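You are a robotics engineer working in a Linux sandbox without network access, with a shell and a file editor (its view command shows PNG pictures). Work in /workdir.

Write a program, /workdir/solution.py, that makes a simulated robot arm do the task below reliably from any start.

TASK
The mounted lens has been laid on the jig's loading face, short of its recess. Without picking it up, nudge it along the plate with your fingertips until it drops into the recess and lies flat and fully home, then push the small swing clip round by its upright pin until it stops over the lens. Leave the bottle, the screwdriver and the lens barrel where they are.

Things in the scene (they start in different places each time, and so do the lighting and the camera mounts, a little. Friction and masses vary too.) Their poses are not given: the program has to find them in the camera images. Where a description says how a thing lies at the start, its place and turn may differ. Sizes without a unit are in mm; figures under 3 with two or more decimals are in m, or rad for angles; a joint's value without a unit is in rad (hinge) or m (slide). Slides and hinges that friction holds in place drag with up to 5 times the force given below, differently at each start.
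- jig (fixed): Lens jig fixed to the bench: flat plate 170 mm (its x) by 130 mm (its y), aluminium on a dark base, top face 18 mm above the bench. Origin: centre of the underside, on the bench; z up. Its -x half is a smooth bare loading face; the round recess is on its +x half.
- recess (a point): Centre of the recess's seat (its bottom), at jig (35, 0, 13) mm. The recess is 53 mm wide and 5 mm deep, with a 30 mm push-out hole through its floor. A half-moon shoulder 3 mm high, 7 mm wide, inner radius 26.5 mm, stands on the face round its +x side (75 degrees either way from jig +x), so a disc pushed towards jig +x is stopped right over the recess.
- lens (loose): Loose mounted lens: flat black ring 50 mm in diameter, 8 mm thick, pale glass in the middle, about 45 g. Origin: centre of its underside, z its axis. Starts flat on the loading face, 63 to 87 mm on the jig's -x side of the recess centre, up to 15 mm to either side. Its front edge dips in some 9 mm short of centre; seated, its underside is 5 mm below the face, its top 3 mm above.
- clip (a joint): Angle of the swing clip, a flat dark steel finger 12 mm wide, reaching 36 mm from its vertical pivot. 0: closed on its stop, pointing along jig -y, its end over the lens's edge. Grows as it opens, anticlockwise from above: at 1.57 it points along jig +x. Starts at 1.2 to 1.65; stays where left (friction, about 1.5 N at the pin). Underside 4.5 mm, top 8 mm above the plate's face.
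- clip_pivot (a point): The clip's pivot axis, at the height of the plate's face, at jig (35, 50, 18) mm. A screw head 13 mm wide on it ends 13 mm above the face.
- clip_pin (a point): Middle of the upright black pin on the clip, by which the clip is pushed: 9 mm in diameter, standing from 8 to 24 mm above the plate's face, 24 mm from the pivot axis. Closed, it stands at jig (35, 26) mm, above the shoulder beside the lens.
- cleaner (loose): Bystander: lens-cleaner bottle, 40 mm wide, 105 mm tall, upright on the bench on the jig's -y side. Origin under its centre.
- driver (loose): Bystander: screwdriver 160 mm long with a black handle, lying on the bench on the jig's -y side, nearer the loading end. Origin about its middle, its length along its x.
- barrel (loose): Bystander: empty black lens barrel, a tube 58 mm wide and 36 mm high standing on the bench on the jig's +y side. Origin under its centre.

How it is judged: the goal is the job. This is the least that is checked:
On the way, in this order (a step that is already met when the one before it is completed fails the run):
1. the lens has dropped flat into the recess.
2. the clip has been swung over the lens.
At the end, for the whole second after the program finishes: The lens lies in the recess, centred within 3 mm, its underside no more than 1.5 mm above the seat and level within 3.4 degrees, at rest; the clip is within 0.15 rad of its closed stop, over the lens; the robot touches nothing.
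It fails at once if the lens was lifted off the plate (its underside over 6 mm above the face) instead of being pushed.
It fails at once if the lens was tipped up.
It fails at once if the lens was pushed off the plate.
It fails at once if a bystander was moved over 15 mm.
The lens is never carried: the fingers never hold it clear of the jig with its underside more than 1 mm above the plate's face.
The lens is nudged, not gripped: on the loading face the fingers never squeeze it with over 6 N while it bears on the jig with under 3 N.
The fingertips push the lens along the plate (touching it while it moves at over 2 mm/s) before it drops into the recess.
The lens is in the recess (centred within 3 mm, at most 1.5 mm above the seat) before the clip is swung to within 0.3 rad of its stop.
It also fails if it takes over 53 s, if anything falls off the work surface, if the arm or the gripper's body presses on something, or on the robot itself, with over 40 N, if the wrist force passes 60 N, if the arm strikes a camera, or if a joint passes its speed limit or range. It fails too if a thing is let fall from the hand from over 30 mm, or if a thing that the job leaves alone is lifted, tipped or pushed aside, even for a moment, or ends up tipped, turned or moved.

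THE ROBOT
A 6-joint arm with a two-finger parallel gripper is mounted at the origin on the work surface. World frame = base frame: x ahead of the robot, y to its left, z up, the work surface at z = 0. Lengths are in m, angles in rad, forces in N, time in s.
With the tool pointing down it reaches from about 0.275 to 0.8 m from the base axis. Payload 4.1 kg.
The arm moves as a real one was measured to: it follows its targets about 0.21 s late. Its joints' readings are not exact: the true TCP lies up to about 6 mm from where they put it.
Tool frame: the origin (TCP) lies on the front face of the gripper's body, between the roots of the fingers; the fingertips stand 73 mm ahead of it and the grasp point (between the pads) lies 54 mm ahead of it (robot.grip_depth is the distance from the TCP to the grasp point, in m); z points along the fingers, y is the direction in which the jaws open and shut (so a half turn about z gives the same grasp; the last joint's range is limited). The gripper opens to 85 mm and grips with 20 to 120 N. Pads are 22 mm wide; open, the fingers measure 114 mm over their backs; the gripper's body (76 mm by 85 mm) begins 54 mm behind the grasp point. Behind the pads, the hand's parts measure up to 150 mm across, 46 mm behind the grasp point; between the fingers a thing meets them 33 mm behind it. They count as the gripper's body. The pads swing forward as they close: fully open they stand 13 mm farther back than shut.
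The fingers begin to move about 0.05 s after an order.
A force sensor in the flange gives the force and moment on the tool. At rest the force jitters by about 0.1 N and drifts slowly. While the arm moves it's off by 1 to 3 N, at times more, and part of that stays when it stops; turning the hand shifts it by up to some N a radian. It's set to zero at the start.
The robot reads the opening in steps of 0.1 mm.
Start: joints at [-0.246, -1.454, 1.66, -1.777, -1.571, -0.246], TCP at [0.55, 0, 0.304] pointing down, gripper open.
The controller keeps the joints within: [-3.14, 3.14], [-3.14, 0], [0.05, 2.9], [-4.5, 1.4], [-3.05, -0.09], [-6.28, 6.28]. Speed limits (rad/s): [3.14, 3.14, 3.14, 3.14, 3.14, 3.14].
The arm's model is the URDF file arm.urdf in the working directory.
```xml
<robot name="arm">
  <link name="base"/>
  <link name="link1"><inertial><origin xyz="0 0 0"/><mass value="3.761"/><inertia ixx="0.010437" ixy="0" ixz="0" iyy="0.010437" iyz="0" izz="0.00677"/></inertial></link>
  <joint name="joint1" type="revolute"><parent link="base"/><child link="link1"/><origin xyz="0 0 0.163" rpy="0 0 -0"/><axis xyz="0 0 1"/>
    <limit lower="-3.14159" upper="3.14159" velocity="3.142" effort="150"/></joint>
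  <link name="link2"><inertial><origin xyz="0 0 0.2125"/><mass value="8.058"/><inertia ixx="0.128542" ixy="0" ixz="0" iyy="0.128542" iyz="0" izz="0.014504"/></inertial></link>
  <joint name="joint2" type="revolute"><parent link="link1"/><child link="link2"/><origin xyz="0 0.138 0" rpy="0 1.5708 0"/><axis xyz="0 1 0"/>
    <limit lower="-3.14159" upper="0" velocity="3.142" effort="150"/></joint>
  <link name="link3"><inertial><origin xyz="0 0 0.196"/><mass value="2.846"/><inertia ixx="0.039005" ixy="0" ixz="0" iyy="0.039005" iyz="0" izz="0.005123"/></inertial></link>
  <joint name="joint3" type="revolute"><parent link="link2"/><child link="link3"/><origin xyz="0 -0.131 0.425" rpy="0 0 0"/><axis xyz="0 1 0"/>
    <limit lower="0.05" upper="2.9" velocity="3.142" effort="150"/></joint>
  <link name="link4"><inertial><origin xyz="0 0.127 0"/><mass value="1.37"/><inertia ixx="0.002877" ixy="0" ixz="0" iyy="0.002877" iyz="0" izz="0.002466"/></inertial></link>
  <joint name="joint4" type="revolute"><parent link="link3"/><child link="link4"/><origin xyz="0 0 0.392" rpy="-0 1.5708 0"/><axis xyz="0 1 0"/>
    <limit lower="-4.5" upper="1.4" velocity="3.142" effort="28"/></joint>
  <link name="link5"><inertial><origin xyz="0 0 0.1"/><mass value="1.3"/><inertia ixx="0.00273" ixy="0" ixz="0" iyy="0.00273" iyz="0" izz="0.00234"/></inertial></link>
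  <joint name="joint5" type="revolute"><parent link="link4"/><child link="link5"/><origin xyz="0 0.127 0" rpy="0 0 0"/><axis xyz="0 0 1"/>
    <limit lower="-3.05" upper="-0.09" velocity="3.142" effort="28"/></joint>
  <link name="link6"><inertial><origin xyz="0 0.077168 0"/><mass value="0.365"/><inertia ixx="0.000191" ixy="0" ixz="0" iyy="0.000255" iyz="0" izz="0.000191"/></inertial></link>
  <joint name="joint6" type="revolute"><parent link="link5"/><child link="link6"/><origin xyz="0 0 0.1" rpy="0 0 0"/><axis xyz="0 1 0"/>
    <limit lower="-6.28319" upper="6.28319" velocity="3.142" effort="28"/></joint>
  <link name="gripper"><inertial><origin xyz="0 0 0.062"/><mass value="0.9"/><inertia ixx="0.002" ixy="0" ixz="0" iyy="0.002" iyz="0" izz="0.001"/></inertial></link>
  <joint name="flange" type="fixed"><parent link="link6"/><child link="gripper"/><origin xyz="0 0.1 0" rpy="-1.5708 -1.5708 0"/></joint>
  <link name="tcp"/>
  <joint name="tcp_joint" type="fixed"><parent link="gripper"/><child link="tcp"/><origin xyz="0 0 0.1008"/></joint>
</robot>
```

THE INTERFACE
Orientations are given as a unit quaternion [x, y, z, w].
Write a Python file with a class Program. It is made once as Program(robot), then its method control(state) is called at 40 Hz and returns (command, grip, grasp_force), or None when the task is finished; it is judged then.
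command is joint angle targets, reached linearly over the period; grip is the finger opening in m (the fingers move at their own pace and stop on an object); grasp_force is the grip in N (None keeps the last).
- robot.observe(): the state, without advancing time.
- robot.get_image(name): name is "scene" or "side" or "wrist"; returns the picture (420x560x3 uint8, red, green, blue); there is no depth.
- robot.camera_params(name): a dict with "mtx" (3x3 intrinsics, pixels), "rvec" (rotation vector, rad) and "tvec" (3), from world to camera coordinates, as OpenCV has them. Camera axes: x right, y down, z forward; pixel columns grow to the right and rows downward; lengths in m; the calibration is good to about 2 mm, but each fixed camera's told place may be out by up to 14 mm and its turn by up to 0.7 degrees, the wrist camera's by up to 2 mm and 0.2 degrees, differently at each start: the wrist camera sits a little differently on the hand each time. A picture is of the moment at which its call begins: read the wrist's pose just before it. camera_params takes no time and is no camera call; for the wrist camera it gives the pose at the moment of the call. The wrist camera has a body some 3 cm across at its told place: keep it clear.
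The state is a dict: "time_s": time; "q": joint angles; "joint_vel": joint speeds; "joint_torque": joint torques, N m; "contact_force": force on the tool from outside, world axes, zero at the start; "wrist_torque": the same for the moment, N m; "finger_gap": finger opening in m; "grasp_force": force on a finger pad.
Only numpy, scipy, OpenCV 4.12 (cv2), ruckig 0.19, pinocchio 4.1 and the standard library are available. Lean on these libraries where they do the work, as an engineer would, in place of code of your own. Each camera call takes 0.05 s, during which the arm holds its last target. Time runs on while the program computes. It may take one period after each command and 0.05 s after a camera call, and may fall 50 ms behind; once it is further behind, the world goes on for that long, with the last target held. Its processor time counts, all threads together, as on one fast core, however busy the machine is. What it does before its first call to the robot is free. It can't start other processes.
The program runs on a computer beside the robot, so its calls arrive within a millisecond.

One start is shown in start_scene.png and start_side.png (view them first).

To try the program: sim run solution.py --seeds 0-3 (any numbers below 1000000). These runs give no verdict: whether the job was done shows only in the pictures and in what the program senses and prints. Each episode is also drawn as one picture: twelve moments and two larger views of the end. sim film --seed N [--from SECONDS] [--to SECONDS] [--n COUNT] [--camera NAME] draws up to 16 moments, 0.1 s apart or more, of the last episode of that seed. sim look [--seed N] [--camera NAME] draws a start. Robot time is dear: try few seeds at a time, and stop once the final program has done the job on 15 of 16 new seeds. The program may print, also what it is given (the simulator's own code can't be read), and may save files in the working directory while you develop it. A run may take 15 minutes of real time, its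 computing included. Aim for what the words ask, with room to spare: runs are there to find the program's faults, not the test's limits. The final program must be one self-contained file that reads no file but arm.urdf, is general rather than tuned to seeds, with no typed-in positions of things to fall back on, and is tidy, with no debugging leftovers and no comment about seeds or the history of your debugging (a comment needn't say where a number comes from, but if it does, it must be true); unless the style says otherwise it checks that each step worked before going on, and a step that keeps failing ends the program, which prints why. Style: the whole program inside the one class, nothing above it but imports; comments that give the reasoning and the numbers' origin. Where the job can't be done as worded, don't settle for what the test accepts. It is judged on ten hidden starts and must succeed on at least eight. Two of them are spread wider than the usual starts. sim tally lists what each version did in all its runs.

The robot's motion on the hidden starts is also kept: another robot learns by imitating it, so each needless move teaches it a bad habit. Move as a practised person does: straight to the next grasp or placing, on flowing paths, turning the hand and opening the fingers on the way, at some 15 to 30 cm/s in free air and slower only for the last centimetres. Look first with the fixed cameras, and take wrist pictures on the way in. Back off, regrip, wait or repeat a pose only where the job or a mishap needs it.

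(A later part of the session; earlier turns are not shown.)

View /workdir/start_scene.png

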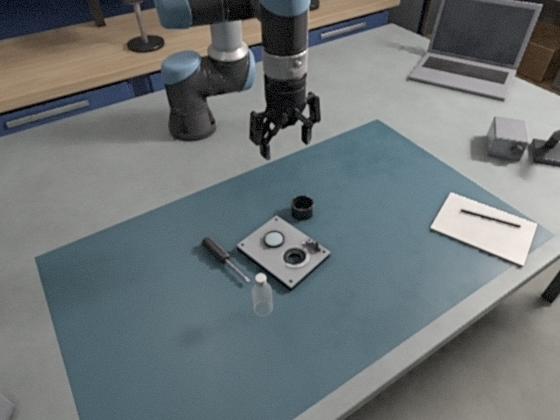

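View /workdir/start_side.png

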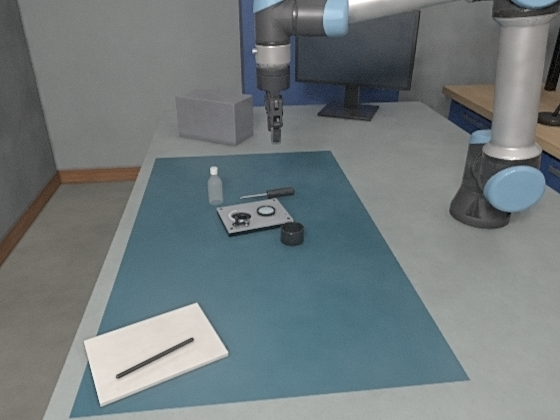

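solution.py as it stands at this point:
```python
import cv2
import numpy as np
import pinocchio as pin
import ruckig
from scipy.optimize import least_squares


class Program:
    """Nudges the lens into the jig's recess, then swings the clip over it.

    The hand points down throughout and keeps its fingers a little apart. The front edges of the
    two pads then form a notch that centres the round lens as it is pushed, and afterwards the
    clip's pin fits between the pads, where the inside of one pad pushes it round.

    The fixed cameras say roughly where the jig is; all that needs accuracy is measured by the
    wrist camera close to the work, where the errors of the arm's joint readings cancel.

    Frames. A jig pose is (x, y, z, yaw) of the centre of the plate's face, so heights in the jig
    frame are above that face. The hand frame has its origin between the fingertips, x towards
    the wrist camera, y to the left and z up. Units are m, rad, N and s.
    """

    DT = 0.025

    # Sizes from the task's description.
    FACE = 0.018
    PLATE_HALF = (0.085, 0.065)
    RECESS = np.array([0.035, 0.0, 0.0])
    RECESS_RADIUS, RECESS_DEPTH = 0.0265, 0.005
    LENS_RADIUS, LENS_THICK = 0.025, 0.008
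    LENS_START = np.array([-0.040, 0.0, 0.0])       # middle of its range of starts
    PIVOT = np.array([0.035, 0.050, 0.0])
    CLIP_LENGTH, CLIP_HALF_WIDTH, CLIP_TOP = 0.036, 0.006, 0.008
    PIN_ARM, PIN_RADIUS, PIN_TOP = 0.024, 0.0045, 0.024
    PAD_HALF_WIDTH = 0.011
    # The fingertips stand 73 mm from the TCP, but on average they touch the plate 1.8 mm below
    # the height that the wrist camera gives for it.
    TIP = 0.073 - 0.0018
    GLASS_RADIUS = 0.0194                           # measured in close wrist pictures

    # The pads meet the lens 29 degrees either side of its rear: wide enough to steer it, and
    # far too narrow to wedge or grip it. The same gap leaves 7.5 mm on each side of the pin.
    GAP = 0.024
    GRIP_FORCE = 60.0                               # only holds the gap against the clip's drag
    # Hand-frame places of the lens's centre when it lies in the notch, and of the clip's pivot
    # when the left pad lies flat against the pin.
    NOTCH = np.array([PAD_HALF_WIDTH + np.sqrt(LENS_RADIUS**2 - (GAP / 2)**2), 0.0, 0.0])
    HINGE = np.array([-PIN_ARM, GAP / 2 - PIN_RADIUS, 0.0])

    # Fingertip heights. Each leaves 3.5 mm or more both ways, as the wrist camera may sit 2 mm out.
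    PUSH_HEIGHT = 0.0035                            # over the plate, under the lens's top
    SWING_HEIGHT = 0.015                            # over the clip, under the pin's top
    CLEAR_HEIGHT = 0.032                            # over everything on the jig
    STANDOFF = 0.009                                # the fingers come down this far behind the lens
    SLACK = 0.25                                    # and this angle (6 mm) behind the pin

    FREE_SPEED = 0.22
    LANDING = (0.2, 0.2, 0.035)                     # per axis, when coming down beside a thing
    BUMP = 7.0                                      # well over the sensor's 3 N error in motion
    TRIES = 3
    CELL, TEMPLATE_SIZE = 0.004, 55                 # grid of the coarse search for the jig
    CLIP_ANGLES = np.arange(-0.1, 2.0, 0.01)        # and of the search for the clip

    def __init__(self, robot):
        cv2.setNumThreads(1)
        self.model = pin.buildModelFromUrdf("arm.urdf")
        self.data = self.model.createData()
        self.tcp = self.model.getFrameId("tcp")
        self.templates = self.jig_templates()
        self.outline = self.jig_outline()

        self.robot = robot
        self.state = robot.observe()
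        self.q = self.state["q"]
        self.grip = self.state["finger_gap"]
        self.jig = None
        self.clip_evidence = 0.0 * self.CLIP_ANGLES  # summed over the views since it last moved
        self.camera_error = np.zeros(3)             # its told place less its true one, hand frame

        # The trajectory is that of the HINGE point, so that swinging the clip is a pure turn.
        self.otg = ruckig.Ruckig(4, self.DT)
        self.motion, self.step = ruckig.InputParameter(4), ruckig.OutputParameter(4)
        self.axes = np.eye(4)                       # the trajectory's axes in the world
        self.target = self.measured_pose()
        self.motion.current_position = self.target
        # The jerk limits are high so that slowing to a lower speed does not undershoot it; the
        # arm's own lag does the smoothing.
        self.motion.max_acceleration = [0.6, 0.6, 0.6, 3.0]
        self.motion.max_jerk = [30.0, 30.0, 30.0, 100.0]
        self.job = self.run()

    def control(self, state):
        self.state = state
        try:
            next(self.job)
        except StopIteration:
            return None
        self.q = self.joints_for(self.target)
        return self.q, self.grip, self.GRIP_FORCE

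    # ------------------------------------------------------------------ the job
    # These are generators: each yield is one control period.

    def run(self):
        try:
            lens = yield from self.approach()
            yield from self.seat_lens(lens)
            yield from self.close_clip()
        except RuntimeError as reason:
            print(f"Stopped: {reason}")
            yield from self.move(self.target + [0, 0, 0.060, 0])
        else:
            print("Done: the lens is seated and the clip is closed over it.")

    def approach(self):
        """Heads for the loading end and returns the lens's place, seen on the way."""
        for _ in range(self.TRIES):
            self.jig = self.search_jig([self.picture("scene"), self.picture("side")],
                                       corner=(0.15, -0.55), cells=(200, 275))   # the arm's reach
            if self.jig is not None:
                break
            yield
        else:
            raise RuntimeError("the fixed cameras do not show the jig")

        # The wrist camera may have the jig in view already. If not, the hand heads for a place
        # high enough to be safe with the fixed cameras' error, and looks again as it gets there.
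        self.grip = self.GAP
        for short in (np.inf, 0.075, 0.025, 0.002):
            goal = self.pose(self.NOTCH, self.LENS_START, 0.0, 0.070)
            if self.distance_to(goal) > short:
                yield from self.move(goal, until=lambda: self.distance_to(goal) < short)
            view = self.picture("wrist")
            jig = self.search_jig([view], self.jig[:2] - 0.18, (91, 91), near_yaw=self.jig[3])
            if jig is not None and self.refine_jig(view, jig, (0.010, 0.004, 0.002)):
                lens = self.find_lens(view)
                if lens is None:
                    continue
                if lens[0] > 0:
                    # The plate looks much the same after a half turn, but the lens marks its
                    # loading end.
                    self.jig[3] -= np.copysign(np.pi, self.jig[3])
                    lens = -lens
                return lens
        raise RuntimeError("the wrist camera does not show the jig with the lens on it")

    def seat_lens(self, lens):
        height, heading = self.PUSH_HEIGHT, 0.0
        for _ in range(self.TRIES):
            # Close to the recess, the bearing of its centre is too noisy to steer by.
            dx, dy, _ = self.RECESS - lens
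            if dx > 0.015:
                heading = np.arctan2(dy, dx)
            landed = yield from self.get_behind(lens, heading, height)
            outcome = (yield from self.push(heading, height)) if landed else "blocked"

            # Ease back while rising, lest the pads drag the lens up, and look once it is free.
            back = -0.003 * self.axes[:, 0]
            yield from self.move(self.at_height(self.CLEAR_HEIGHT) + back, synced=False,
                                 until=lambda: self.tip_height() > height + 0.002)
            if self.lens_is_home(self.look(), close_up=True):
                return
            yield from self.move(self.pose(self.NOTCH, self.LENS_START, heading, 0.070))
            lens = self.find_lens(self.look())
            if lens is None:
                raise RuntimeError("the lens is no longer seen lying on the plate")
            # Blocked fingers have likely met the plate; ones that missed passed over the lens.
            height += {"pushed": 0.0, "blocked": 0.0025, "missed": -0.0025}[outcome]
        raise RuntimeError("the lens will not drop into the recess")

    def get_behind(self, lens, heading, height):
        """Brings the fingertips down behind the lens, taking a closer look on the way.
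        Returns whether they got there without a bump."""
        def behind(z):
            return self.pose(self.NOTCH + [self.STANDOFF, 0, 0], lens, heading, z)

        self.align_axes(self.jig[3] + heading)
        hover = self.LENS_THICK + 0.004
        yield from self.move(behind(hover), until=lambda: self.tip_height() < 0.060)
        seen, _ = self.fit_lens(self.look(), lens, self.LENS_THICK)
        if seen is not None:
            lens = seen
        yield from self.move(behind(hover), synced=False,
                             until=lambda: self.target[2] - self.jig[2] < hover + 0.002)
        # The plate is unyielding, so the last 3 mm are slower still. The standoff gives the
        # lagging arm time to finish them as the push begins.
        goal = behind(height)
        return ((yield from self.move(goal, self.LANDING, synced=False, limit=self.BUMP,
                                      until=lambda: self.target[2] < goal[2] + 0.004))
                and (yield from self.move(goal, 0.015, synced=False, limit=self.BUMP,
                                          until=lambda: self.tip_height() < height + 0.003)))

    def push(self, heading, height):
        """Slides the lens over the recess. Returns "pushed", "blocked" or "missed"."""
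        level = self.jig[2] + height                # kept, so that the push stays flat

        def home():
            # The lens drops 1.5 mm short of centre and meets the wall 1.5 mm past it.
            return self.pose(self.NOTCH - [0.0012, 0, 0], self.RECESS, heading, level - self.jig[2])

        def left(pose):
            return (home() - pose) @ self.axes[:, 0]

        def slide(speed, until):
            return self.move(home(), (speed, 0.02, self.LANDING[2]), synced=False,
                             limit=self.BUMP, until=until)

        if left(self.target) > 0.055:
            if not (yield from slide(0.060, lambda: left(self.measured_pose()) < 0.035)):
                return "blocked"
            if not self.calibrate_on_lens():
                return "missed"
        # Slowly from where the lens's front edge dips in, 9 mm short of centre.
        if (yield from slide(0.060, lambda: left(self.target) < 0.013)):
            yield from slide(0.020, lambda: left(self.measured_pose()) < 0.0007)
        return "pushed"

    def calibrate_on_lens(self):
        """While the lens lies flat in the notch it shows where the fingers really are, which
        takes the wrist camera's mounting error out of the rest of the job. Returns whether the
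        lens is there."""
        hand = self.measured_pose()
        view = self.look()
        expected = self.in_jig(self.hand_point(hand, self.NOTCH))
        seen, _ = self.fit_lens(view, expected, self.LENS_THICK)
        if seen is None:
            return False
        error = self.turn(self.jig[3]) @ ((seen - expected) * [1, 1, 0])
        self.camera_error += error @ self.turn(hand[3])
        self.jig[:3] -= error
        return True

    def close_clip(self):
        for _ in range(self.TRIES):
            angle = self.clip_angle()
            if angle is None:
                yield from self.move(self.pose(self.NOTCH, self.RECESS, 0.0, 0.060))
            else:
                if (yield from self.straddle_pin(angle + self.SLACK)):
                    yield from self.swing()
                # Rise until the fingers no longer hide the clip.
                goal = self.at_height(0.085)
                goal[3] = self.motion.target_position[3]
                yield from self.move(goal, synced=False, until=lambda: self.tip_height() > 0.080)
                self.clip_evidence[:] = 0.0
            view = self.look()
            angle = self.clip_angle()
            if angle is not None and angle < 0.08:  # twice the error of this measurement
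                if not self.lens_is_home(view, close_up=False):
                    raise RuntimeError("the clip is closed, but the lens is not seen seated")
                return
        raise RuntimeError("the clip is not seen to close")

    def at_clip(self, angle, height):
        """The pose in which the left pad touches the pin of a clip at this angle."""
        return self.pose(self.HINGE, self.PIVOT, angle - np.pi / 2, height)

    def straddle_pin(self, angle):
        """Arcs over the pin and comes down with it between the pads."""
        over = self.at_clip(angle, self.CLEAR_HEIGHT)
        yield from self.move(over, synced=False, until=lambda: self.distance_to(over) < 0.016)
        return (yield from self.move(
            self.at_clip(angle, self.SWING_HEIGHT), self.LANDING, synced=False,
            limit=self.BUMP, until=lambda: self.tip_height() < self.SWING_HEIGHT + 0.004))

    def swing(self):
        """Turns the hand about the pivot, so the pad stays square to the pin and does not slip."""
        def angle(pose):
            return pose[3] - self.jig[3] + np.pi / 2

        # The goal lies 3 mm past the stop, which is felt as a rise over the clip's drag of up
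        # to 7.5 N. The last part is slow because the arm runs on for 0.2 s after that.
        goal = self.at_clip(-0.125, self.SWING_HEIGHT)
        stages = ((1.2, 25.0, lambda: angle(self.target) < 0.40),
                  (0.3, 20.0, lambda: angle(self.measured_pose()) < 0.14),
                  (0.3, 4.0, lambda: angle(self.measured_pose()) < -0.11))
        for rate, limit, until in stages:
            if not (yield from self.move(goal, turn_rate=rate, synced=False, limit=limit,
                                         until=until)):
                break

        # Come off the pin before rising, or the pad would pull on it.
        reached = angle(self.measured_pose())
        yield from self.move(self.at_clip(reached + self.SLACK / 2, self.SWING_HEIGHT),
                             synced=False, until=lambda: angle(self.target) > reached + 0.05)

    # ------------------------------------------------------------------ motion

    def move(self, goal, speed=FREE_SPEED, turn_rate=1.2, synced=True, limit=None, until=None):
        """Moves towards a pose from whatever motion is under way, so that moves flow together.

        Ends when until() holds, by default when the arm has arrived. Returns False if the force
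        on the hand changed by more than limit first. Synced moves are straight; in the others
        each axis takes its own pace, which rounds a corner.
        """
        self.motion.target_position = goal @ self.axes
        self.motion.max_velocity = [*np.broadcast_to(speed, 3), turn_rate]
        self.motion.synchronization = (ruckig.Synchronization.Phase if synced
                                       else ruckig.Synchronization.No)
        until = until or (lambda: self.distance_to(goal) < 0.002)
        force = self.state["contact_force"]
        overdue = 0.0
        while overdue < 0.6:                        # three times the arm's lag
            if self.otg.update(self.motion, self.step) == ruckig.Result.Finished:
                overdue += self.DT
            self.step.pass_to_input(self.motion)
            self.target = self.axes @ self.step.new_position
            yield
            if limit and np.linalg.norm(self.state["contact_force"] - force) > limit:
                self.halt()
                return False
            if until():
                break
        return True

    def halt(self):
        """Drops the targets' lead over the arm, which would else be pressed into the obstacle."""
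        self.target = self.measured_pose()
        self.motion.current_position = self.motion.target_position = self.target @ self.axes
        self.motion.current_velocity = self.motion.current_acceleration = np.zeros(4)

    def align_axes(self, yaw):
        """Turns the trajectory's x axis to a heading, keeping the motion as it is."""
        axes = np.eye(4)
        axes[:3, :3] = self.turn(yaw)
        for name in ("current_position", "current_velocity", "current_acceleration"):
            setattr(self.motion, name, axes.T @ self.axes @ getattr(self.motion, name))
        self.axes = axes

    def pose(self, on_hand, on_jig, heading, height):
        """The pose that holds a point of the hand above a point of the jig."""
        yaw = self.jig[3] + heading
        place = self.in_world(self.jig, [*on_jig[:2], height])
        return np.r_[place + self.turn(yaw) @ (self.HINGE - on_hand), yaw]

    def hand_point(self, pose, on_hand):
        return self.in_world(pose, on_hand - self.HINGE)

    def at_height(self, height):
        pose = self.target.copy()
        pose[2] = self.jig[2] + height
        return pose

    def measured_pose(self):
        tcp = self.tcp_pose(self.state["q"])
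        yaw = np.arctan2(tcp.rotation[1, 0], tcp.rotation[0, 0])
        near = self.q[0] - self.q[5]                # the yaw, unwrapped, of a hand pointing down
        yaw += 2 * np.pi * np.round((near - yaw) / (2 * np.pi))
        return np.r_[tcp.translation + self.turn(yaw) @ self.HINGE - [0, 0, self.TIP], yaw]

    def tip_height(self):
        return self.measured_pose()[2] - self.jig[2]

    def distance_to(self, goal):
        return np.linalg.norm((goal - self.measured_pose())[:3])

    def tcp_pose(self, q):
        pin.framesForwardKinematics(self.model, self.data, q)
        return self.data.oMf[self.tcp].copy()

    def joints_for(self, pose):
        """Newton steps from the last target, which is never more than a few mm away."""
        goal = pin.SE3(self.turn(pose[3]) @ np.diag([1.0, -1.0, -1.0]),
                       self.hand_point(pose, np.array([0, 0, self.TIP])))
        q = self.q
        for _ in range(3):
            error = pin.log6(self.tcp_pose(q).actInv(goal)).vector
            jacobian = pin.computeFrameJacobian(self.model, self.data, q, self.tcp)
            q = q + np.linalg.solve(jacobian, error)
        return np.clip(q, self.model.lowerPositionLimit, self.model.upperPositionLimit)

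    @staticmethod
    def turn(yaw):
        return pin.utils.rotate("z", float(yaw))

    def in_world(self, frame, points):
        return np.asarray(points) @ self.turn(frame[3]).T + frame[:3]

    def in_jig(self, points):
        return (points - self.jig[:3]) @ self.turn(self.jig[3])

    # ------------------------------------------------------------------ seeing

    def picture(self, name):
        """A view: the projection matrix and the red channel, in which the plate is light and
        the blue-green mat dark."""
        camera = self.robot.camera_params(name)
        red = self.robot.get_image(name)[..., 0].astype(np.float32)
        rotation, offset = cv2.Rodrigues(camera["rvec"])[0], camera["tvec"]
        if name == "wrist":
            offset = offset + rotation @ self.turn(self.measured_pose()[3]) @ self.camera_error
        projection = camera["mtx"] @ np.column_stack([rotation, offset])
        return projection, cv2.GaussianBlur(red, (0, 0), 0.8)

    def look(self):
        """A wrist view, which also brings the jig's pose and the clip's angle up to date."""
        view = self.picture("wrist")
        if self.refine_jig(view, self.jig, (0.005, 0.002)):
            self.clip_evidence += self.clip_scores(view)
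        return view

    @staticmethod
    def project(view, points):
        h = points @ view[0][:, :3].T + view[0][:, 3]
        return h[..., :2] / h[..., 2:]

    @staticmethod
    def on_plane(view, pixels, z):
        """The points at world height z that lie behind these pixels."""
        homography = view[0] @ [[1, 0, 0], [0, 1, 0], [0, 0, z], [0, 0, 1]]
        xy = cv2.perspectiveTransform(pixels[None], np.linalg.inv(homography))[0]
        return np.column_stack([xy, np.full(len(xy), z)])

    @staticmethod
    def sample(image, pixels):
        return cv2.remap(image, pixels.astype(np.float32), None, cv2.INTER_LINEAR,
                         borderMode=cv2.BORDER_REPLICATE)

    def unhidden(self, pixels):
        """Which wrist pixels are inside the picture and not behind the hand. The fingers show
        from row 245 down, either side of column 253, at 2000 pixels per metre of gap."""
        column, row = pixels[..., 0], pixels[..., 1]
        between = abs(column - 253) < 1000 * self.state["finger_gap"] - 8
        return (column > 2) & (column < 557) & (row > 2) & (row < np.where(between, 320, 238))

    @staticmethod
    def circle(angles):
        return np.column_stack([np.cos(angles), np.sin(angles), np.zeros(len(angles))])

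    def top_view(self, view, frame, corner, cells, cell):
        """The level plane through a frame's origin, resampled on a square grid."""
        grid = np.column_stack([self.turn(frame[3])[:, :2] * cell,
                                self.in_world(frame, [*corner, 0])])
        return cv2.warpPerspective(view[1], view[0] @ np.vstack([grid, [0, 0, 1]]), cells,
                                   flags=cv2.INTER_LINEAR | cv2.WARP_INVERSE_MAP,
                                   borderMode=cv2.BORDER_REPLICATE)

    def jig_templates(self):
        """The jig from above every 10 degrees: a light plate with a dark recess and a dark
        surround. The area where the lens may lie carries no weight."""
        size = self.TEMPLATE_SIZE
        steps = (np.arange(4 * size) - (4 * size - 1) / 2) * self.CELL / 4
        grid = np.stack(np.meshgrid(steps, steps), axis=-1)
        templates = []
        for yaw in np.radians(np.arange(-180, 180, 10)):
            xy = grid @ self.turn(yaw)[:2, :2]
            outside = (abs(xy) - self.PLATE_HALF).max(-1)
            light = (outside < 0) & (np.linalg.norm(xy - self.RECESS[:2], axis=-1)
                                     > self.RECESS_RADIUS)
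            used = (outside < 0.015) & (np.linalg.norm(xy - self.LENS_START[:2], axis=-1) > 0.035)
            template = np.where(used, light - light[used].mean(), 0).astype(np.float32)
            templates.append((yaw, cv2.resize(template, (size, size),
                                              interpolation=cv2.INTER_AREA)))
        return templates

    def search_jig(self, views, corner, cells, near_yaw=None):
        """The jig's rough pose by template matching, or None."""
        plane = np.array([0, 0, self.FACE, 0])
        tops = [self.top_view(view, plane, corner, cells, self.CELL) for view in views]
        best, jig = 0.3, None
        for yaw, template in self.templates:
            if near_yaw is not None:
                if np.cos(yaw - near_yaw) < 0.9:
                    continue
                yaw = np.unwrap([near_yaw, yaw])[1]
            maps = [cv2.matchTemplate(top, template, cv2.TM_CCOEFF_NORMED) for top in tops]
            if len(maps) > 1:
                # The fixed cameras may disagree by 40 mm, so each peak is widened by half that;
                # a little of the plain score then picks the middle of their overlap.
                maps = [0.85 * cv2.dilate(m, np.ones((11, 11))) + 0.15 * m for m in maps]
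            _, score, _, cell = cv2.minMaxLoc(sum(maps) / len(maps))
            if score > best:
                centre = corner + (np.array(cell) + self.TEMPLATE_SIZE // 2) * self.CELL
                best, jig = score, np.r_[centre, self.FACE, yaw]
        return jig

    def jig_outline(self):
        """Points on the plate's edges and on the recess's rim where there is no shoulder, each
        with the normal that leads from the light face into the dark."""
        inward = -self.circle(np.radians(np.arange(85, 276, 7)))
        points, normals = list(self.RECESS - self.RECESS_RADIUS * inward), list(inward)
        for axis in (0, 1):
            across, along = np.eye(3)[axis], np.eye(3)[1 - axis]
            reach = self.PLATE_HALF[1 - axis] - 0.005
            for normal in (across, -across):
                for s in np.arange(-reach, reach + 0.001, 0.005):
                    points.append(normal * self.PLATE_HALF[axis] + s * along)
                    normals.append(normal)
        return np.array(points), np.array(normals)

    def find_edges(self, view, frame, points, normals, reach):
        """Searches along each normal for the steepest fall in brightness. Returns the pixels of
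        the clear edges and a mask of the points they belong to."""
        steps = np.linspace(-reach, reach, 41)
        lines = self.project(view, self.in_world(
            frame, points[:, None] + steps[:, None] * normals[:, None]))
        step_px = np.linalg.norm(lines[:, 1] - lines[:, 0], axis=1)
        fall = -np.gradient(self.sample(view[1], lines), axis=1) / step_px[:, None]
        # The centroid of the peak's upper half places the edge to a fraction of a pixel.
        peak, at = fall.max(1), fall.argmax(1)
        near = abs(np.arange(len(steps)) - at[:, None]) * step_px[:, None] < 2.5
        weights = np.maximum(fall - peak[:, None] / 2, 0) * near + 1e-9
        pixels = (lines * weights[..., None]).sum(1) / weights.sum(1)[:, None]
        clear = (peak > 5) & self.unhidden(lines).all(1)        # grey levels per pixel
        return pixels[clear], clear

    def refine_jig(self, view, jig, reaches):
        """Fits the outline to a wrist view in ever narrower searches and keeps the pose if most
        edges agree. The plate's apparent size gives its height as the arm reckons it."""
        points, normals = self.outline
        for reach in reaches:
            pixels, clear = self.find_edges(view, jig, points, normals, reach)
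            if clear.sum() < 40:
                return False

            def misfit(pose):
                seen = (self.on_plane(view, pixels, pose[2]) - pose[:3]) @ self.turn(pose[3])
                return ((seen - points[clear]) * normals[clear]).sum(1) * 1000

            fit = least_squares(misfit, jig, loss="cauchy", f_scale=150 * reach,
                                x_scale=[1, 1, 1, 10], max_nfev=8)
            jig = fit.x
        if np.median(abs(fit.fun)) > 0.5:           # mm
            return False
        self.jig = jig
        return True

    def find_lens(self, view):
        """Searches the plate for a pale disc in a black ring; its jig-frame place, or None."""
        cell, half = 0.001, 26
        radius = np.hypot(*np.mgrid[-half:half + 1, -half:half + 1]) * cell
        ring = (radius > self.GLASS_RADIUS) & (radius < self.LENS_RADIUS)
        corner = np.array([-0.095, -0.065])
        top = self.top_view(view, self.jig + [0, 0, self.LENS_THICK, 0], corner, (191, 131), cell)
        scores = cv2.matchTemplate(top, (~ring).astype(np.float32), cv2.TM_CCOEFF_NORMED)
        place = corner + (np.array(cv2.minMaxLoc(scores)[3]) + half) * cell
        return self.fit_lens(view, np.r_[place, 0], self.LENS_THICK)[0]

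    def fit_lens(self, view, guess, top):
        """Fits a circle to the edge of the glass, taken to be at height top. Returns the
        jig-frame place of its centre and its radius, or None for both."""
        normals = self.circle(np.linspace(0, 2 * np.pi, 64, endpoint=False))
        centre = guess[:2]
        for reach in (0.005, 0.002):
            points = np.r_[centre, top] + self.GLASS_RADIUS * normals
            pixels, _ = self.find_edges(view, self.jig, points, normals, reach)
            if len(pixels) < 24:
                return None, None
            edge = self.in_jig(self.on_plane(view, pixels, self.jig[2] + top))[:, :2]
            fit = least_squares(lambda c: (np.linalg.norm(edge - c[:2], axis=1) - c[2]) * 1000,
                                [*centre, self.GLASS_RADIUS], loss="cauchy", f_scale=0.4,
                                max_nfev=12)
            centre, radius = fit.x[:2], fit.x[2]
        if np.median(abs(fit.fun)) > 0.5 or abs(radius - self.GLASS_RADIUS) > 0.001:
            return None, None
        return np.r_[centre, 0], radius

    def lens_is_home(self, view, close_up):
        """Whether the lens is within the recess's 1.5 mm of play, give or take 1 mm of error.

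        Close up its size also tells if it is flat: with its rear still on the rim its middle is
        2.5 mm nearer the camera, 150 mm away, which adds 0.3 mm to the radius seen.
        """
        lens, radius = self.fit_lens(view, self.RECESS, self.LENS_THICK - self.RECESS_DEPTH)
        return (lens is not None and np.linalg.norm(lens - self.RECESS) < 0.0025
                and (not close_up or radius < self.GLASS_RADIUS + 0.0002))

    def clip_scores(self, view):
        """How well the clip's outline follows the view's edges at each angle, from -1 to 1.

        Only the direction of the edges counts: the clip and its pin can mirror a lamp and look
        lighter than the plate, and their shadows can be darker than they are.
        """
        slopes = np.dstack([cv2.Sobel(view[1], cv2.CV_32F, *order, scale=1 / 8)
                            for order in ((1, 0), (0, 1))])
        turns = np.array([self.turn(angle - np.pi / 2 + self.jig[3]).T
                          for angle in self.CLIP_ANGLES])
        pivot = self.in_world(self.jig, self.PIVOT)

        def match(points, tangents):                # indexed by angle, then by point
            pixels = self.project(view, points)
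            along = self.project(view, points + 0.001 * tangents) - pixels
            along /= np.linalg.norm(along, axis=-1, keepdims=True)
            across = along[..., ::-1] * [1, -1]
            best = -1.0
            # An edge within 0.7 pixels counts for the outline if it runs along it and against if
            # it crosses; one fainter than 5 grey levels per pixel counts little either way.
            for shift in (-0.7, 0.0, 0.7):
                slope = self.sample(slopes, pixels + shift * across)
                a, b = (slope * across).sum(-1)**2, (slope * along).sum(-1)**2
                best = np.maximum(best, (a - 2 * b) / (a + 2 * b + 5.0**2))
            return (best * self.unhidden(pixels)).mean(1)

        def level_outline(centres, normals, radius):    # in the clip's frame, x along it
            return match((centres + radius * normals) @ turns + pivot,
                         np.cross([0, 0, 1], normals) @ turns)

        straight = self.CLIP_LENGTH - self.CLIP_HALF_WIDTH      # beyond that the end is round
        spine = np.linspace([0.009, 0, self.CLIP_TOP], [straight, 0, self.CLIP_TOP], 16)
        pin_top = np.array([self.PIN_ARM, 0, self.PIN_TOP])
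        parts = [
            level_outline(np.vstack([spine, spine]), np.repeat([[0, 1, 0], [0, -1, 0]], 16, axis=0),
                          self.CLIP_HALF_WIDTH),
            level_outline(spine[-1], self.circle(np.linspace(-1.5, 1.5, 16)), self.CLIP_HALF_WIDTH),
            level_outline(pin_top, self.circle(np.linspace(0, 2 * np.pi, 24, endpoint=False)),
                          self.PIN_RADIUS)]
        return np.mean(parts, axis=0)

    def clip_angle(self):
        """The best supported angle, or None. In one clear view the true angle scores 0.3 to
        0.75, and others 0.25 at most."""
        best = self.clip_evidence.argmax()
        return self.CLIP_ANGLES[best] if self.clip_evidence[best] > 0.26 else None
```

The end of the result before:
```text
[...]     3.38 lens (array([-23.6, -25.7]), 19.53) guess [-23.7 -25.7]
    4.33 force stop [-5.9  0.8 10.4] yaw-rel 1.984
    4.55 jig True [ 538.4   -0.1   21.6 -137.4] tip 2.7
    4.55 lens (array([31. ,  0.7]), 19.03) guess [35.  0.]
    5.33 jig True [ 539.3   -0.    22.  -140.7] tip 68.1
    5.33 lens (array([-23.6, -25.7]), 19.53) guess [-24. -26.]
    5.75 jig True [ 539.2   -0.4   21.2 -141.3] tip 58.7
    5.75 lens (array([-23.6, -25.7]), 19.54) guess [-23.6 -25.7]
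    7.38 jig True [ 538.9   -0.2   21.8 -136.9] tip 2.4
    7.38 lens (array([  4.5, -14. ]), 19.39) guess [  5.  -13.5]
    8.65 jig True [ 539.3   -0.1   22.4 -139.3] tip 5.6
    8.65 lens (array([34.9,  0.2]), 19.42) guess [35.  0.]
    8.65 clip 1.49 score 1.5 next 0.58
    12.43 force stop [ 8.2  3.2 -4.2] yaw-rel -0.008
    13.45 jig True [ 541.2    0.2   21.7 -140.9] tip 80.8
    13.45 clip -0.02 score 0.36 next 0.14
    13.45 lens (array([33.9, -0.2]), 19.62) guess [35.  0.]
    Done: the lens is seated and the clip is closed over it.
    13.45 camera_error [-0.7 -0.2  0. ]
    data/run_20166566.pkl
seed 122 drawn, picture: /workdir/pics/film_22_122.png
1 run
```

```bash
cd /workdir; cat > dev/ed8.py <<'E'
s=open('solution.py').read()
def rep(a,b):
    global s
    assert s.count(a)==1,(s.count(a),a); s=s.replace(a,b)
rep("if self.lens_is_home(self.look(), close_up=True):","if outcome == \"pushed\" and self.lens_is_home(self.look(), size_tolerance=0.0002):")
rep("self.lens_is_home(view, close_up=False)","self.lens_is_home(view, size_tolerance=0.0005)")
rep("def lens_is_home(self, view, close_up):","def lens_is_home(self, view, size_tolerance):")
rep("and (not close_up or radius < self.GLASS_RADIUS + 0.0002))","and abs(radius - self.GLASS_RADIUS) < size_tolerance)")
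rep("""        Close up its size also tells if it is flat: with its rear still on the rim its middle is
        2.5 mm nearer the camera, 150 mm away, which adds 0.3 mm to the radius seen.
""","""        Its size tells it from the empty seat and, close up, shows if it is flat: with its rear
        still on the rim its middle is 2.5 mm nearer the camera, 150 mm away, which adds 0.3 mm
        to the radius seen.
""")
open('solution.py','w').write(s)
E
python dev/ed8.py; awk 'length>100' solution.py; cat solution.py
```

```text
import cv2
import numpy as np
import pinocchio as pin
import ruckig
from scipy.optimize import least_squares


class Program:
    """Nudges the lens into the jig's recess, then swings the clip over it.

    The hand points down throughout and keeps its fingers a little apart. The front edges of the
    two pads then form a notch that centres the round lens as it is pushed, and afterwards the
    clip's pin fits between the pads, where the inside of one pad pushes it round.

    The fixed cameras say roughly where the jig is; all that needs accuracy is measured by the
    wrist camera close to the work, where the errors of the arm's joint readings cancel.

    Frames. A jig pose is (x, y, z, yaw) of the centre of the plate's face, so heights in the jig
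    frame are above that face. The hand frame has its origin between the fingertips, x towards
    the wrist camera, y to the left and z up. Units are m, rad, N and s.
    """

    DT = 0.025

    # Sizes from the task's description.
    FACE = 0.018
    PLATE_HALF = (0.085, 0.065)
    RECESS = np.array([0.035, 0.0, 0.0])
    RECESS_RADIUS, RECESS_DEPTH = 0.0265, 0.005
    LENS_RADIUS, LENS_THICK = 0.025, 0.008
    LENS_START = np.array([-0.040, 0.0, 0.0])       # middle of its range of starts
    PIVOT = np.array([0.035, 0.050, 0.0])
    CLIP_LENGTH, CLIP_HALF_WIDTH, CLIP_TOP = 0.036, 0.006, 0.008
    PIN_ARM, PIN_RADIUS, PIN_TOP = 0.024, 0.0045, 0.024
    PAD_HALF_WIDTH = 0.011
    # The fingertips stand 73 mm from the TCP, but on average they touch the plate 1.8 mm below
    # the height that the wrist camera gives for it.
    TIP = 0.073 - 0.0018
    GLASS_RADIUS = 0.0194                           # measured in close wrist pictures

    # The pads meet the lens 29 degrees either side of its rear: wide enough to steer it, and
    # far too narrow to wedge or grip it. The same gap leaves 7.5 mm on each side of the pin.
    GAP = 0.024
    GRIP_FORCE = 60.0                               # only holds the gap against the clip's drag
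    # Hand-frame places of the lens's centre when it lies in the notch, and of the clip's pivot
    # when the left pad lies flat against the pin.
    NOTCH = np.array([PAD_HALF_WIDTH + np.sqrt(LENS_RADIUS**2 - (GAP / 2)**2), 0.0, 0.0])
    HINGE = np.array([-PIN_ARM, GAP / 2 - PIN_RADIUS, 0.0])

    # Fingertip heights. Each leaves 3.5 mm or more both ways, as the wrist camera may sit 2 mm out.
    PUSH_HEIGHT = 0.0035                            # over the plate, under the lens's top
    SWING_HEIGHT = 0.015                            # over the clip, under the pin's top
    CLEAR_HEIGHT = 0.032                            # over everything on the jig
    STANDOFF = 0.009                                # the fingers come down this far behind the lens
    SLACK = 0.25                                    # and this angle (6 mm) behind the pin

    FREE_SPEED = 0.22
    LANDING = (0.2, 0.2, 0.035)                     # per axis, when coming down beside a thing
    BUMP = 7.0                                      # well over the sensor's 3 N error in motion
    TRIES = 3
    CELL, TEMPLATE_SIZE = 0.004, 55                 # grid of the coarse search for the jig
    CLIP_ANGLES = np.arange(-0.1, 2.0, 0.01)        # and of the search for the clip

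    def __init__(self, robot):
        cv2.setNumThreads(1)
        self.model = pin.buildModelFromUrdf("arm.urdf")
        self.data = self.model.createData()
        self.tcp = self.model.getFrameId("tcp")
        self.templates = self.jig_templates()
        self.outline = self.jig_outline()

        self.robot = robot
        self.state = robot.observe()
        self.q = self.state["q"]
        self.grip = self.state["finger_gap"]
        self.jig = None
        self.clip_evidence = 0.0 * self.CLIP_ANGLES  # summed over the views since it last moved
        self.camera_error = np.zeros(3)             # its told place less its true one, hand frame

        # The trajectory is that of the HINGE point, so that swinging the clip is a pure turn.
        self.otg = ruckig.Ruckig(4, self.DT)
        self.motion, self.step = ruckig.InputParameter(4), ruckig.OutputParameter(4)
        self.axes = np.eye(4)                       # the trajectory's axes in the world
        self.target = self.measured_pose()
        self.motion.current_position = self.target
        # The jerk limits are high so that slowing to a lower speed does not undershoot it; the
        # arm's own lag does the smoothing.
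        self.motion.max_acceleration = [0.6, 0.6, 0.6, 3.0]
        self.motion.max_jerk = [30.0, 30.0, 30.0, 100.0]
        self.job = self.run()

    def control(self, state):
        self.state = state
        try:
            next(self.job)
        except StopIteration:
            return None
        self.q = self.joints_for(self.target)
        return self.q, self.grip, self.GRIP_FORCE

    # ------------------------------------------------------------------ the job
    # These are generators: each yield is one control period.

    def run(self):
        try:
            lens = yield from self.approach()
            yield from self.seat_lens(lens)
            yield from self.close_clip()
        except RuntimeError as reason:
            print(f"Stopped: {reason}")
            yield from self.move(self.target + [0, 0, 0.060, 0])
        else:
            print("Done: the lens is seated and the clip is closed over it.")

    def approach(self):
        """Heads for the loading end and returns the lens's place, seen on the way."""
        for _ in range(self.TRIES):
            self.jig = self.search_jig([self.picture("scene"), self.picture("side")],
                                       corner=(0.15, -0.55), cells=(200, 275))   # the arm's reach
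            if self.jig is not None:
                break
            yield
        else:
            raise RuntimeError("the fixed cameras do not show the jig")

        # The wrist camera may have the jig in view already. If not, the hand heads for a place
        # high enough to be safe with the fixed cameras' error, and looks again as it gets there.
        self.grip = self.GAP
        for short in (np.inf, 0.075, 0.025, 0.002):
            goal = self.pose(self.NOTCH, self.LENS_START, 0.0, 0.070)
            if self.distance_to(goal) > short:
                yield from self.move(goal, until=lambda: self.distance_to(goal) < short)
            view = self.picture("wrist")
            jig = self.search_jig([view], self.jig[:2] - 0.18, (91, 91), near_yaw=self.jig[3])
            if jig is not None and self.refine_jig(view, jig, (0.010, 0.004, 0.002)):
                lens = self.find_lens(view)
                if lens is None:
                    continue
                if lens[0] > 0:
                    # The plate looks much the same after a half turn, but the lens marks its
                    # loading end.
                    self.jig[3] -= np.copysign(np.pi, self.jig[3])
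                    lens = -lens
                return lens
        raise RuntimeError("the wrist camera does not show the jig with the lens on it")

    def seat_lens(self, lens):
        height, heading = self.PUSH_HEIGHT, 0.0
        for _ in range(self.TRIES):
            # Close to the recess, the bearing of its centre is too noisy to steer by.
            dx, dy, _ = self.RECESS - lens
            if dx > 0.015:
                heading = np.arctan2(dy, dx)
            landed = yield from self.get_behind(lens, heading, height)
            outcome = (yield from self.push(heading, height)) if landed else "blocked"

            # Ease back while rising, lest the pads drag the lens up, and look once it is free.
            back = -0.003 * self.axes[:, 0]
            yield from self.move(self.at_height(self.CLEAR_HEIGHT) + back, synced=False,
                                 until=lambda: self.tip_height() > height + 0.002)
            if outcome == "pushed" and self.lens_is_home(self.look(), size_tolerance=0.0002):
                return
            yield from self.move(self.pose(self.NOTCH, self.LENS_START, heading, 0.070))
            lens = self.find_lens(self.look())
            if lens is None:
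                raise RuntimeError("the lens is no longer seen lying on the plate")
            # Blocked fingers have likely met the plate; ones that missed passed over the lens.
            height += {"pushed": 0.0, "blocked": 0.0025, "missed": -0.0025}[outcome]
        raise RuntimeError("the lens will not drop into the recess")

    def get_behind(self, lens, heading, height):
        """Brings the fingertips down behind the lens, taking a closer look on the way.
        Returns whether they got there without a bump."""
        def behind(z):
            return self.pose(self.NOTCH + [self.STANDOFF, 0, 0], lens, heading, z)

        self.align_axes(self.jig[3] + heading)
        hover = self.LENS_THICK + 0.004
        yield from self.move(behind(hover), until=lambda: self.tip_height() < 0.060)
        seen, _ = self.fit_lens(self.look(), lens, self.LENS_THICK)
        if seen is not None:
            lens = seen
        yield from self.move(behind(hover), synced=False,
                             until=lambda: self.target[2] - self.jig[2] < hover + 0.002)
        # The plate is unyielding, so the last 3 mm are slower still. The standoff gives the
        # lagging arm time to finish them as the push begins.
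        goal = behind(height)
        return ((yield from self.move(goal, self.LANDING, synced=False, limit=self.BUMP,
                                      until=lambda: self.target[2] < goal[2] + 0.004))
                and (yield from self.move(goal, 0.015, synced=False, limit=self.BUMP,
                                          until=lambda: self.tip_height() < height + 0.003)))

    def push(self, heading, height):
        """Slides the lens over the recess. Returns "pushed", "blocked" or "missed"."""
        level = self.jig[2] + height                # kept, so that the push stays flat

        def home():
            # The lens drops 1.5 mm short of centre and meets the wall 1.5 mm past it.
            return self.pose(self.NOTCH - [0.0012, 0, 0], self.RECESS, heading, level - self.jig[2])

        def left(pose):
            return (home() - pose) @ self.axes[:, 0]

        def slide(speed, until):
            return self.move(home(), (speed, 0.02, self.LANDING[2]), synced=False,
                             limit=self.BUMP, until=until)

        if left(self.target) > 0.055:
            if not (yield from slide(0.060, lambda: left(self.measured_pose()) < 0.035)):
                return "blocked"
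            if not self.calibrate_on_lens():
                return "missed"
        # Slowly from where the lens's front edge dips in, 9 mm short of centre.
        if (yield from slide(0.060, lambda: left(self.target) < 0.013)):
            yield from slide(0.020, lambda: left(self.measured_pose()) < 0.0007)
        return "pushed"

    def calibrate_on_lens(self):
        """While the lens lies flat in the notch it shows where the fingers really are, which
        takes the wrist camera's mounting error out of the rest of the job. Returns whether the
        lens is there."""
        hand = self.measured_pose()
        view = self.look()
        expected = self.in_jig(self.hand_point(hand, self.NOTCH))
        seen, _ = self.fit_lens(view, expected, self.LENS_THICK)
        if seen is None:
            return False
        error = self.turn(self.jig[3]) @ ((seen - expected) * [1, 1, 0])
        self.camera_error += error @ self.turn(hand[3])
        self.jig[:3] -= error
        return True

    def close_clip(self):
        for _ in range(self.TRIES):
            angle = self.clip_angle()
            if angle is None:
                yield from self.move(self.pose(self.NOTCH, self.RECESS, 0.0, 0.060))
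            else:
                if (yield from self.straddle_pin(angle + self.SLACK)):
                    yield from self.swing()
                # Rise until the fingers no longer hide the clip.
                goal = self.at_height(0.085)
                goal[3] = self.motion.target_position[3]
                yield from self.move(goal, synced=False, until=lambda: self.tip_height() > 0.080)
                self.clip_evidence[:] = 0.0
            view = self.look()
            angle = self.clip_angle()
            if angle is not None and angle < 0.08:  # twice the error of this measurement
                if not self.lens_is_home(view, size_tolerance=0.0005):
                    raise RuntimeError("the clip is closed, but the lens is not seen seated")
                return
        raise RuntimeError("the clip is not seen to close")

    def at_clip(self, angle, height):
        """The pose in which the left pad touches the pin of a clip at this angle."""
        return self.pose(self.HINGE, self.PIVOT, angle - np.pi / 2, height)

    def straddle_pin(self, angle):
        """Arcs over the pin and comes down with it between the pads."""
        over = self.at_clip(angle, self.CLEAR_HEIGHT)
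        yield from self.move(over, synced=False, until=lambda: self.distance_to(over) < 0.016)
        return (yield from self.move(
            self.at_clip(angle, self.SWING_HEIGHT), self.LANDING, synced=False,
            limit=self.BUMP, until=lambda: self.tip_height() < self.SWING_HEIGHT + 0.004))

    def swing(self):
        """Turns the hand about the pivot, so the pad stays square to the pin and does not slip."""
        def angle(pose):
            return pose[3] - self.jig[3] + np.pi / 2

        # The goal lies 3 mm past the stop, which is felt as a rise over the clip's drag of up
        # to 7.5 N. The last part is slow because the arm runs on for 0.2 s after that.
        goal = self.at_clip(-0.125, self.SWING_HEIGHT)
        stages = ((1.2, 25.0, lambda: angle(self.target) < 0.40),
                  (0.3, 20.0, lambda: angle(self.measured_pose()) < 0.14),
                  (0.3, 4.0, lambda: angle(self.measured_pose()) < -0.11))
        for rate, limit, until in stages:
            if not (yield from self.move(goal, turn_rate=rate, synced=False, limit=limit,
                                         until=until)):
                break

        # Come off the pin before rising, or the pad would pull on it.
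        reached = angle(self.measured_pose())
        yield from self.move(self.at_clip(reached + self.SLACK / 2, self.SWING_HEIGHT),
                             synced=False, until=lambda: angle(self.target) > reached + 0.05)

    # ------------------------------------------------------------------ motion

    def move(self, goal, speed=FREE_SPEED, turn_rate=1.2, synced=True, limit=None, until=None):
        """Moves towards a pose from whatever motion is under way, so that moves flow together.

        Ends when until() holds, by default when the arm has arrived. Returns False if the force
        on the hand changed by more than limit first. Synced moves are straight; in the others
< truncated lines 294-328 >
...es

    def pose(self, on_hand, on_jig, heading, height):
        """The pose that holds a point of the hand above a point of the jig."""
        yaw = self.jig[3] + heading
        place = self.in_world(self.jig, [*on_jig[:2], height])
        return np.r_[place + self.turn(yaw) @ (self.HINGE - on_hand), yaw]

    def hand_point(self, pose, on_hand):
        return self.in_world(pose, on_hand - self.HINGE)

    def at_height(self, height):
        pose = self.target.copy()
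        pose[2] = self.jig[2] + height
        return pose

    def measured_pose(self):
        tcp = self.tcp_pose(self.state["q"])
        yaw = np.arctan2(tcp.rotation[1, 0], tcp.rotation[0, 0])
        near = self.q[0] - self.q[5]                # the yaw, unwrapped, of a hand pointing down
        yaw += 2 * np.pi * np.round((near - yaw) / (2 * np.pi))
        return np.r_[tcp.translation + self.turn(yaw) @ self.HINGE - [0, 0, self.TIP], yaw]

    def tip_height(self):
        return self.measured_pose()[2] - self.jig[2]

    def distance_to(self, goal):
        return np.linalg.norm((goal - self.measured_pose())[:3])

    def tcp_pose(self, q):
        pin.framesForwardKinematics(self.model, self.data, q)
        return self.data.oMf[self.tcp].copy()

    def joints_for(self, pose):
        """Newton steps from the last target, which is never more than a few mm away."""
        goal = pin.SE3(self.turn(pose[3]) @ np.diag([1.0, -1.0, -1.0]),
                       self.hand_point(pose, np.array([0, 0, self.TIP])))
        q = self.q
        for _ in range(3):
            error = pin.log6(self.tcp_pose(q).actInv(goal)).vector
            jacobian = pin.computeFrameJacobian(self.model, self.data, q, self.tcp)
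            q = q + np.linalg.solve(jacobian, error)
        return np.clip(q, self.model.lowerPositionLimit, self.model.upperPositionLimit)

    @staticmethod
    def turn(yaw):
        return pin.utils.rotate("z", float(yaw))

    def in_world(self, frame, points):
        return np.asarray(points) @ self.turn(frame[3]).T + frame[:3]

    def in_jig(self, points):
        return (points - self.jig[:3]) @ self.turn(self.jig[3])

    # ------------------------------------------------------------------ seeing

    def picture(self, name):
        """A view: the projection matrix and the red channel, in which the plate is light and
        the blue-green mat dark."""
        camera = self.robot.camera_params(name)
        red = self.robot.get_image(name)[..., 0].astype(np.float32)
        rotation, offset = cv2.Rodrigues(camera["rvec"])[0], camera["tvec"]
        if name == "wrist":
            offset = offset + rotation @ self.turn(self.measured_pose()[3]) @ self.camera_error
        projection = camera["mtx"] @ np.column_stack([rotation, offset])
        return projection, cv2.GaussianBlur(red, (0, 0), 0.8)

    def look(self):
        """A wrist view, which also brings the jig's pose and the clip's angle up to date."""
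        view = self.picture("wrist")
        if self.refine_jig(view, self.jig, (0.005, 0.002)):
            self.clip_evidence += self.clip_scores(view)
        return view

    @staticmethod
    def project(view, points):
        h = points @ view[0][:, :3].T + view[0][:, 3]
        return h[..., :2] / h[..., 2:]

    @staticmethod
    def on_plane(view, pixels, z):
        """The points at world height z that lie behind these pixels."""
        homography = view[0] @ [[1, 0, 0], [0, 1, 0], [0, 0, z], [0, 0, 1]]
        xy = cv2.perspectiveTransform(pixels[None], np.linalg.inv(homography))[0]
        return np.column_stack([xy, np.full(len(xy), z)])

    @staticmethod
    def sample(image, pixels):
        return cv2.remap(image, pixels.astype(np.float32), None, cv2.INTER_LINEAR,
                         borderMode=cv2.BORDER_REPLICATE)

    def unhidden(self, pixels):
        """Which wrist pixels are inside the picture and not behind the hand. The fingers show
        from row 245 down, either side of column 253, at 2000 pixels per metre of gap."""
        column, row = pixels[..., 0], pixels[..., 1]
        between = abs(column - 253) < 1000 * self.state["finger_gap"] - 8
        return (column > 2) & (column < 557) & (row > 2) & (row < np.where(between, 320, 238))

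    @staticmethod
    def circle(angles):
        return np.column_stack([np.cos(angles), np.sin(angles), np.zeros(len(angles))])

    def top_view(self, view, frame, corner, cells, cell):
        """The level plane through a frame's origin, resampled on a square grid."""
        grid = np.column_stack([self.turn(frame[3])[:, :2] * cell,
                                self.in_world(frame, [*corner, 0])])
        return cv2.warpPerspective(view[1], view[0] @ np.vstack([grid, [0, 0, 1]]), cells,
                                   flags=cv2.INTER_LINEAR | cv2.WARP_INVERSE_MAP,
                                   borderMode=cv2.BORDER_REPLICATE)

    def jig_templates(self):
        """The jig from above every 10 degrees: a light plate with a dark recess and a dark
        surround. The area where the lens may lie carries no weight."""
        size = self.TEMPLATE_SIZE
        steps = (np.arange(4 * size) - (4 * size - 1) / 2) * self.CELL / 4
        grid = np.stack(np.meshgrid(steps, steps), axis=-1)
        templates = []
        for yaw in np.radians(np.arange(-180, 180, 10)):
            xy = grid @ self.turn(yaw)[:2, :2]
            outside = (abs(xy) - self.PLATE_HALF).max(-1)
            light = (outside < 0) & (np.linalg.norm(xy - self.RECESS[:2], axis=-1)
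                                     > self.RECESS_RADIUS)
            used = (outside < 0.015) & (np.linalg.norm(xy - self.LENS_START[:2], axis=-1) > 0.035)
            template = np.where(used, light - light[used].mean(), 0).astype(np.float32)
            templates.append((yaw, cv2.resize(template, (size, size),
                                              interpolation=cv2.INTER_AREA)))
        return templates

    def search_jig(self, views, corner, cells, near_yaw=None):
        """The jig's rough pose by template matching, or None."""
        plane = np.array([0, 0, self.FACE, 0])
        tops = [self.top_view(view, plane, corner, cells, self.CELL) for view in views]
        best, jig = 0.3, None
        for yaw, template in self.templates:
            if near_yaw is not None:
                if np.cos(yaw - near_yaw) < 0.9:
                    continue
                yaw = np.unwrap([near_yaw, yaw])[1]
            maps = [cv2.matchTemplate(top, template, cv2.TM_CCOEFF_NORMED) for top in tops]
            if len(maps) > 1:
                # The fixed cameras may disagree by 40 mm, so each peak is widened by half that;
                # a little of the plain score then picks the middle of their overlap.
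                maps = [0.85 * cv2.dilate(m, np.ones((11, 11))) + 0.15 * m for m in maps]
            _, score, _, cell = cv2.minMaxLoc(sum(maps) / len(maps))
            if score > best:
                centre = corner + (np.array(cell) + self.TEMPLATE_SIZE // 2) * self.CELL
                best, jig = score, np.r_[centre, self.FACE, yaw]
        return jig

    def jig_outline(self):
        """Points on the plate's edges and on the recess's rim where there is no shoulder, each
        with the normal that leads from the light face into the dark."""
        inward = -self.circle(np.radians(np.arange(85, 276, 7)))
        points, normals = list(self.RECESS - self.RECESS_RADIUS * inward), list(inward)
        for axis in (0, 1):
            across, along = np.eye(3)[axis], np.eye(3)[1 - axis]
            reach = self.PLATE_HALF[1 - axis] - 0.005
            for normal in (across, -across):
                for s in np.arange(-reach, reach + 0.001, 0.005):
                    points.append(normal * self.PLATE_HALF[axis] + s * along)
                    normals.append(normal)
        return np.array(points), np.array(normals)

    def find_edges(self, view, frame, points, normals, reach):
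        """Searches along each normal for the steepest fall in brightness. Returns the pixels of
        the clear edges and a mask of the points they belong to."""
        steps = np.linspace(-reach, reach, 41)
        lines = self.project(view, self.in_world(
            frame, points[:, None] + steps[:, None] * normals[:, None]))
        step_px = np.linalg.norm(lines[:, 1] - lines[:, 0], axis=1)
        fall = -np.gradient(self.sample(view[1], lines), axis=1) / step_px[:, None]
        # The centroid of the peak's upper half places the edge to a fraction of a pixel.
        peak, at = fall.max(1), fall.argmax(1)
        near = abs(np.arange(len(steps)) - at[:, None]) * step_px[:, None] < 2.5
        weights = np.maximum(fall - peak[:, None] / 2, 0) * near + 1e-9
        pixels = (lines * weights[..., None]).sum(1) / weights.sum(1)[:, None]
        clear = (peak > 5) & self.unhidden(lines).all(1)        # grey levels per pixel
        return pixels[clear], clear

    def refine_jig(self, view, jig, reaches):
        """Fits the outline to a wrist view in ever narrower searches and keeps the pose if most
        edges agree. The plate's apparent size gives its height as the arm reckons it."""
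        points, normals = self.outline
        for reach in reaches:
            pixels, clear = self.find_edges(view, jig, points, normals, reach)
            if clear.sum() < 40:
                return False

            def misfit(pose):
                seen = (self.on_plane(view, pixels, pose[2]) - pose[:3]) @ self.turn(pose[3])
                return ((seen - points[clear]) * normals[clear]).sum(1) * 1000

            fit = least_squares(misfit, jig, loss="cauchy", f_scale=150 * reach,
                                x_scale=[1, 1, 1, 10], max_nfev=8)
            jig = fit.x
        if np.median(abs(fit.fun)) > 0.5:           # mm
            return False
        self.jig = jig
        return True

    def find_lens(self, view):
        """Searches the plate for a pale disc in a black ring; its jig-frame place, or None."""
        cell, half = 0.001, 26
        radius = np.hypot(*np.mgrid[-half:half + 1, -half:half + 1]) * cell
        ring = (radius > self.GLASS_RADIUS) & (radius < self.LENS_RADIUS)
        corner = np.array([-0.095, -0.065])
        top = self.top_view(view, self.jig + [0, 0, self.LENS_THICK, 0], corner, (191, 131), cell)
        scores = cv2.matchTemplate(top, (~ring).astype(np.float32), cv2.TM_CCOEFF_NORMED)
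        place = corner + (np.array(cv2.minMaxLoc(scores)[3]) + half) * cell
        return self.fit_lens(view, np.r_[place, 0], self.LENS_THICK)[0]

    def fit_lens(self, view, guess, top):
        """Fits a circle to the edge of the glass, taken to be at height top. Returns the
        jig-frame place of its centre and its radius, or None for both."""
        normals = self.circle(np.linspace(0, 2 * np.pi, 64, endpoint=False))
        centre = guess[:2]
        for reach in (0.005, 0.002):
            points = np.r_[centre, top] + self.GLASS_RADIUS * normals
            pixels, _ = self.find_edges(view, self.jig, points, normals, reach)
            if len(pixels) < 24:
                return None, None
            edge = self.in_jig(self.on_plane(view, pixels, self.jig[2] + top))[:, :2]
            fit = least_squares(lambda c: (np.linalg.norm(edge - c[:2], axis=1) - c[2]) * 1000,
                                [*centre, self.GLASS_RADIUS], loss="cauchy", f_scale=0.4,
                                max_nfev=12)
            centre, radius = fit.x[:2], fit.x[2]
        if np.median(abs(fit.fun)) > 0.5 or abs(radius - self.GLASS_RADIUS) > 0.001:
            return None, None
        return np.r_[centre, 0], radius

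    def lens_is_home(self, view, size_tolerance):
        """Whether the lens is within the recess's 1.5 mm of play, give or take 1 mm of error.

        Its size tells it from the empty seat and, close up, shows if it is flat: with its rear
        still on the rim its middle is 2.5 mm nearer the camera, 150 mm away, which adds 0.3 mm
        to the radius seen.
        """
        lens, radius = self.fit_lens(view, self.RECESS, self.LENS_THICK - self.RECESS_DEPTH)
        return (lens is not None and np.linalg.norm(lens - self.RECESS) < 0.0025
                and abs(radius - self.GLASS_RADIUS) < size_tolerance)

    def clip_scores(self, view):
        """How well the clip's outline follows the view's edges at each angle, from -1 to 1.

        Only the direction of the edges counts: the clip and its pin can mirror a lamp and look
        lighter than the plate, and their shadows can be darker than they are.
        """
        slopes = np.dstack([cv2.Sobel(view[1], cv2.CV_32F, *order, scale=1 / 8)
                            for order in ((1, 0), (0, 1))])
        turns = np.array([self.turn(angle - np.pi / 2 + self.jig[3]).T
                          for angle in self.CLIP_ANGLES])
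        pivot = self.in_world(self.jig, self.PIVOT)

        def match(points, tangents):                # indexed by angle, then by point
            pixels = self.project(view, points)
            along = self.project(view, points + 0.001 * tangents) - pixels
            along /= np.linalg.norm(along, axis=-1, keepdims=True)
            across = along[..., ::-1] * [1, -1]
            best = -1.0
            # An edge within 0.7 pixels counts for the outline if it runs along it and against if
            # it crosses; one fainter than 5 grey levels per pixel counts little either way.
            for shift in (-0.7, 0.0, 0.7):
                slope = self.sample(slopes, pixels + shift * across)
                a, b = (slope * across).sum(-1)**2, (slope * along).sum(-1)**2
                best = np.maximum(best, (a - 2 * b) / (a + 2 * b + 5.0**2))
            return (best * self.unhidden(pixels)).mean(1)

        def level_outline(centres, normals, radius):    # in the clip's frame, x along it
            return match((centres + radius * normals) @ turns + pivot,
                         np.cross([0, 0, 1], normals) @ turns)

        straight = self.CLIP_LENGTH - self.CLIP_HALF_WIDTH      # beyond that the end is round
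        spine = np.linspace([0.009, 0, self.CLIP_TOP], [straight, 0, self.CLIP_TOP], 16)
        pin_top = np.array([self.PIN_ARM, 0, self.PIN_TOP])
        parts = [
            level_outline(np.vstack([spine, spine]), np.repeat([[0, 1, 0], [0, -1, 0]], 16, axis=0),
                          self.CLIP_HALF_WIDTH),
            level_outline(spine[-1], self.circle(np.linspace(-1.5, 1.5, 16)), self.CLIP_HALF_WIDTH),
            level_outline(pin_top, self.circle(np.linspace(0, 2 * np.pi, 24, endpoint=False)),
                          self.PIN_RADIUS)]
        return np.mean(parts, axis=0)

    def clip_angle(self):
        """The best supported angle, or None. In one clear view the true angle scores 0.3 to
        0.75, and others 0.25 at most."""
        best = self.clip_evidence.argmax()
        return self.CLIP_ANGLES[best] if self.clip_evidence[best] > 0.26 else None
```

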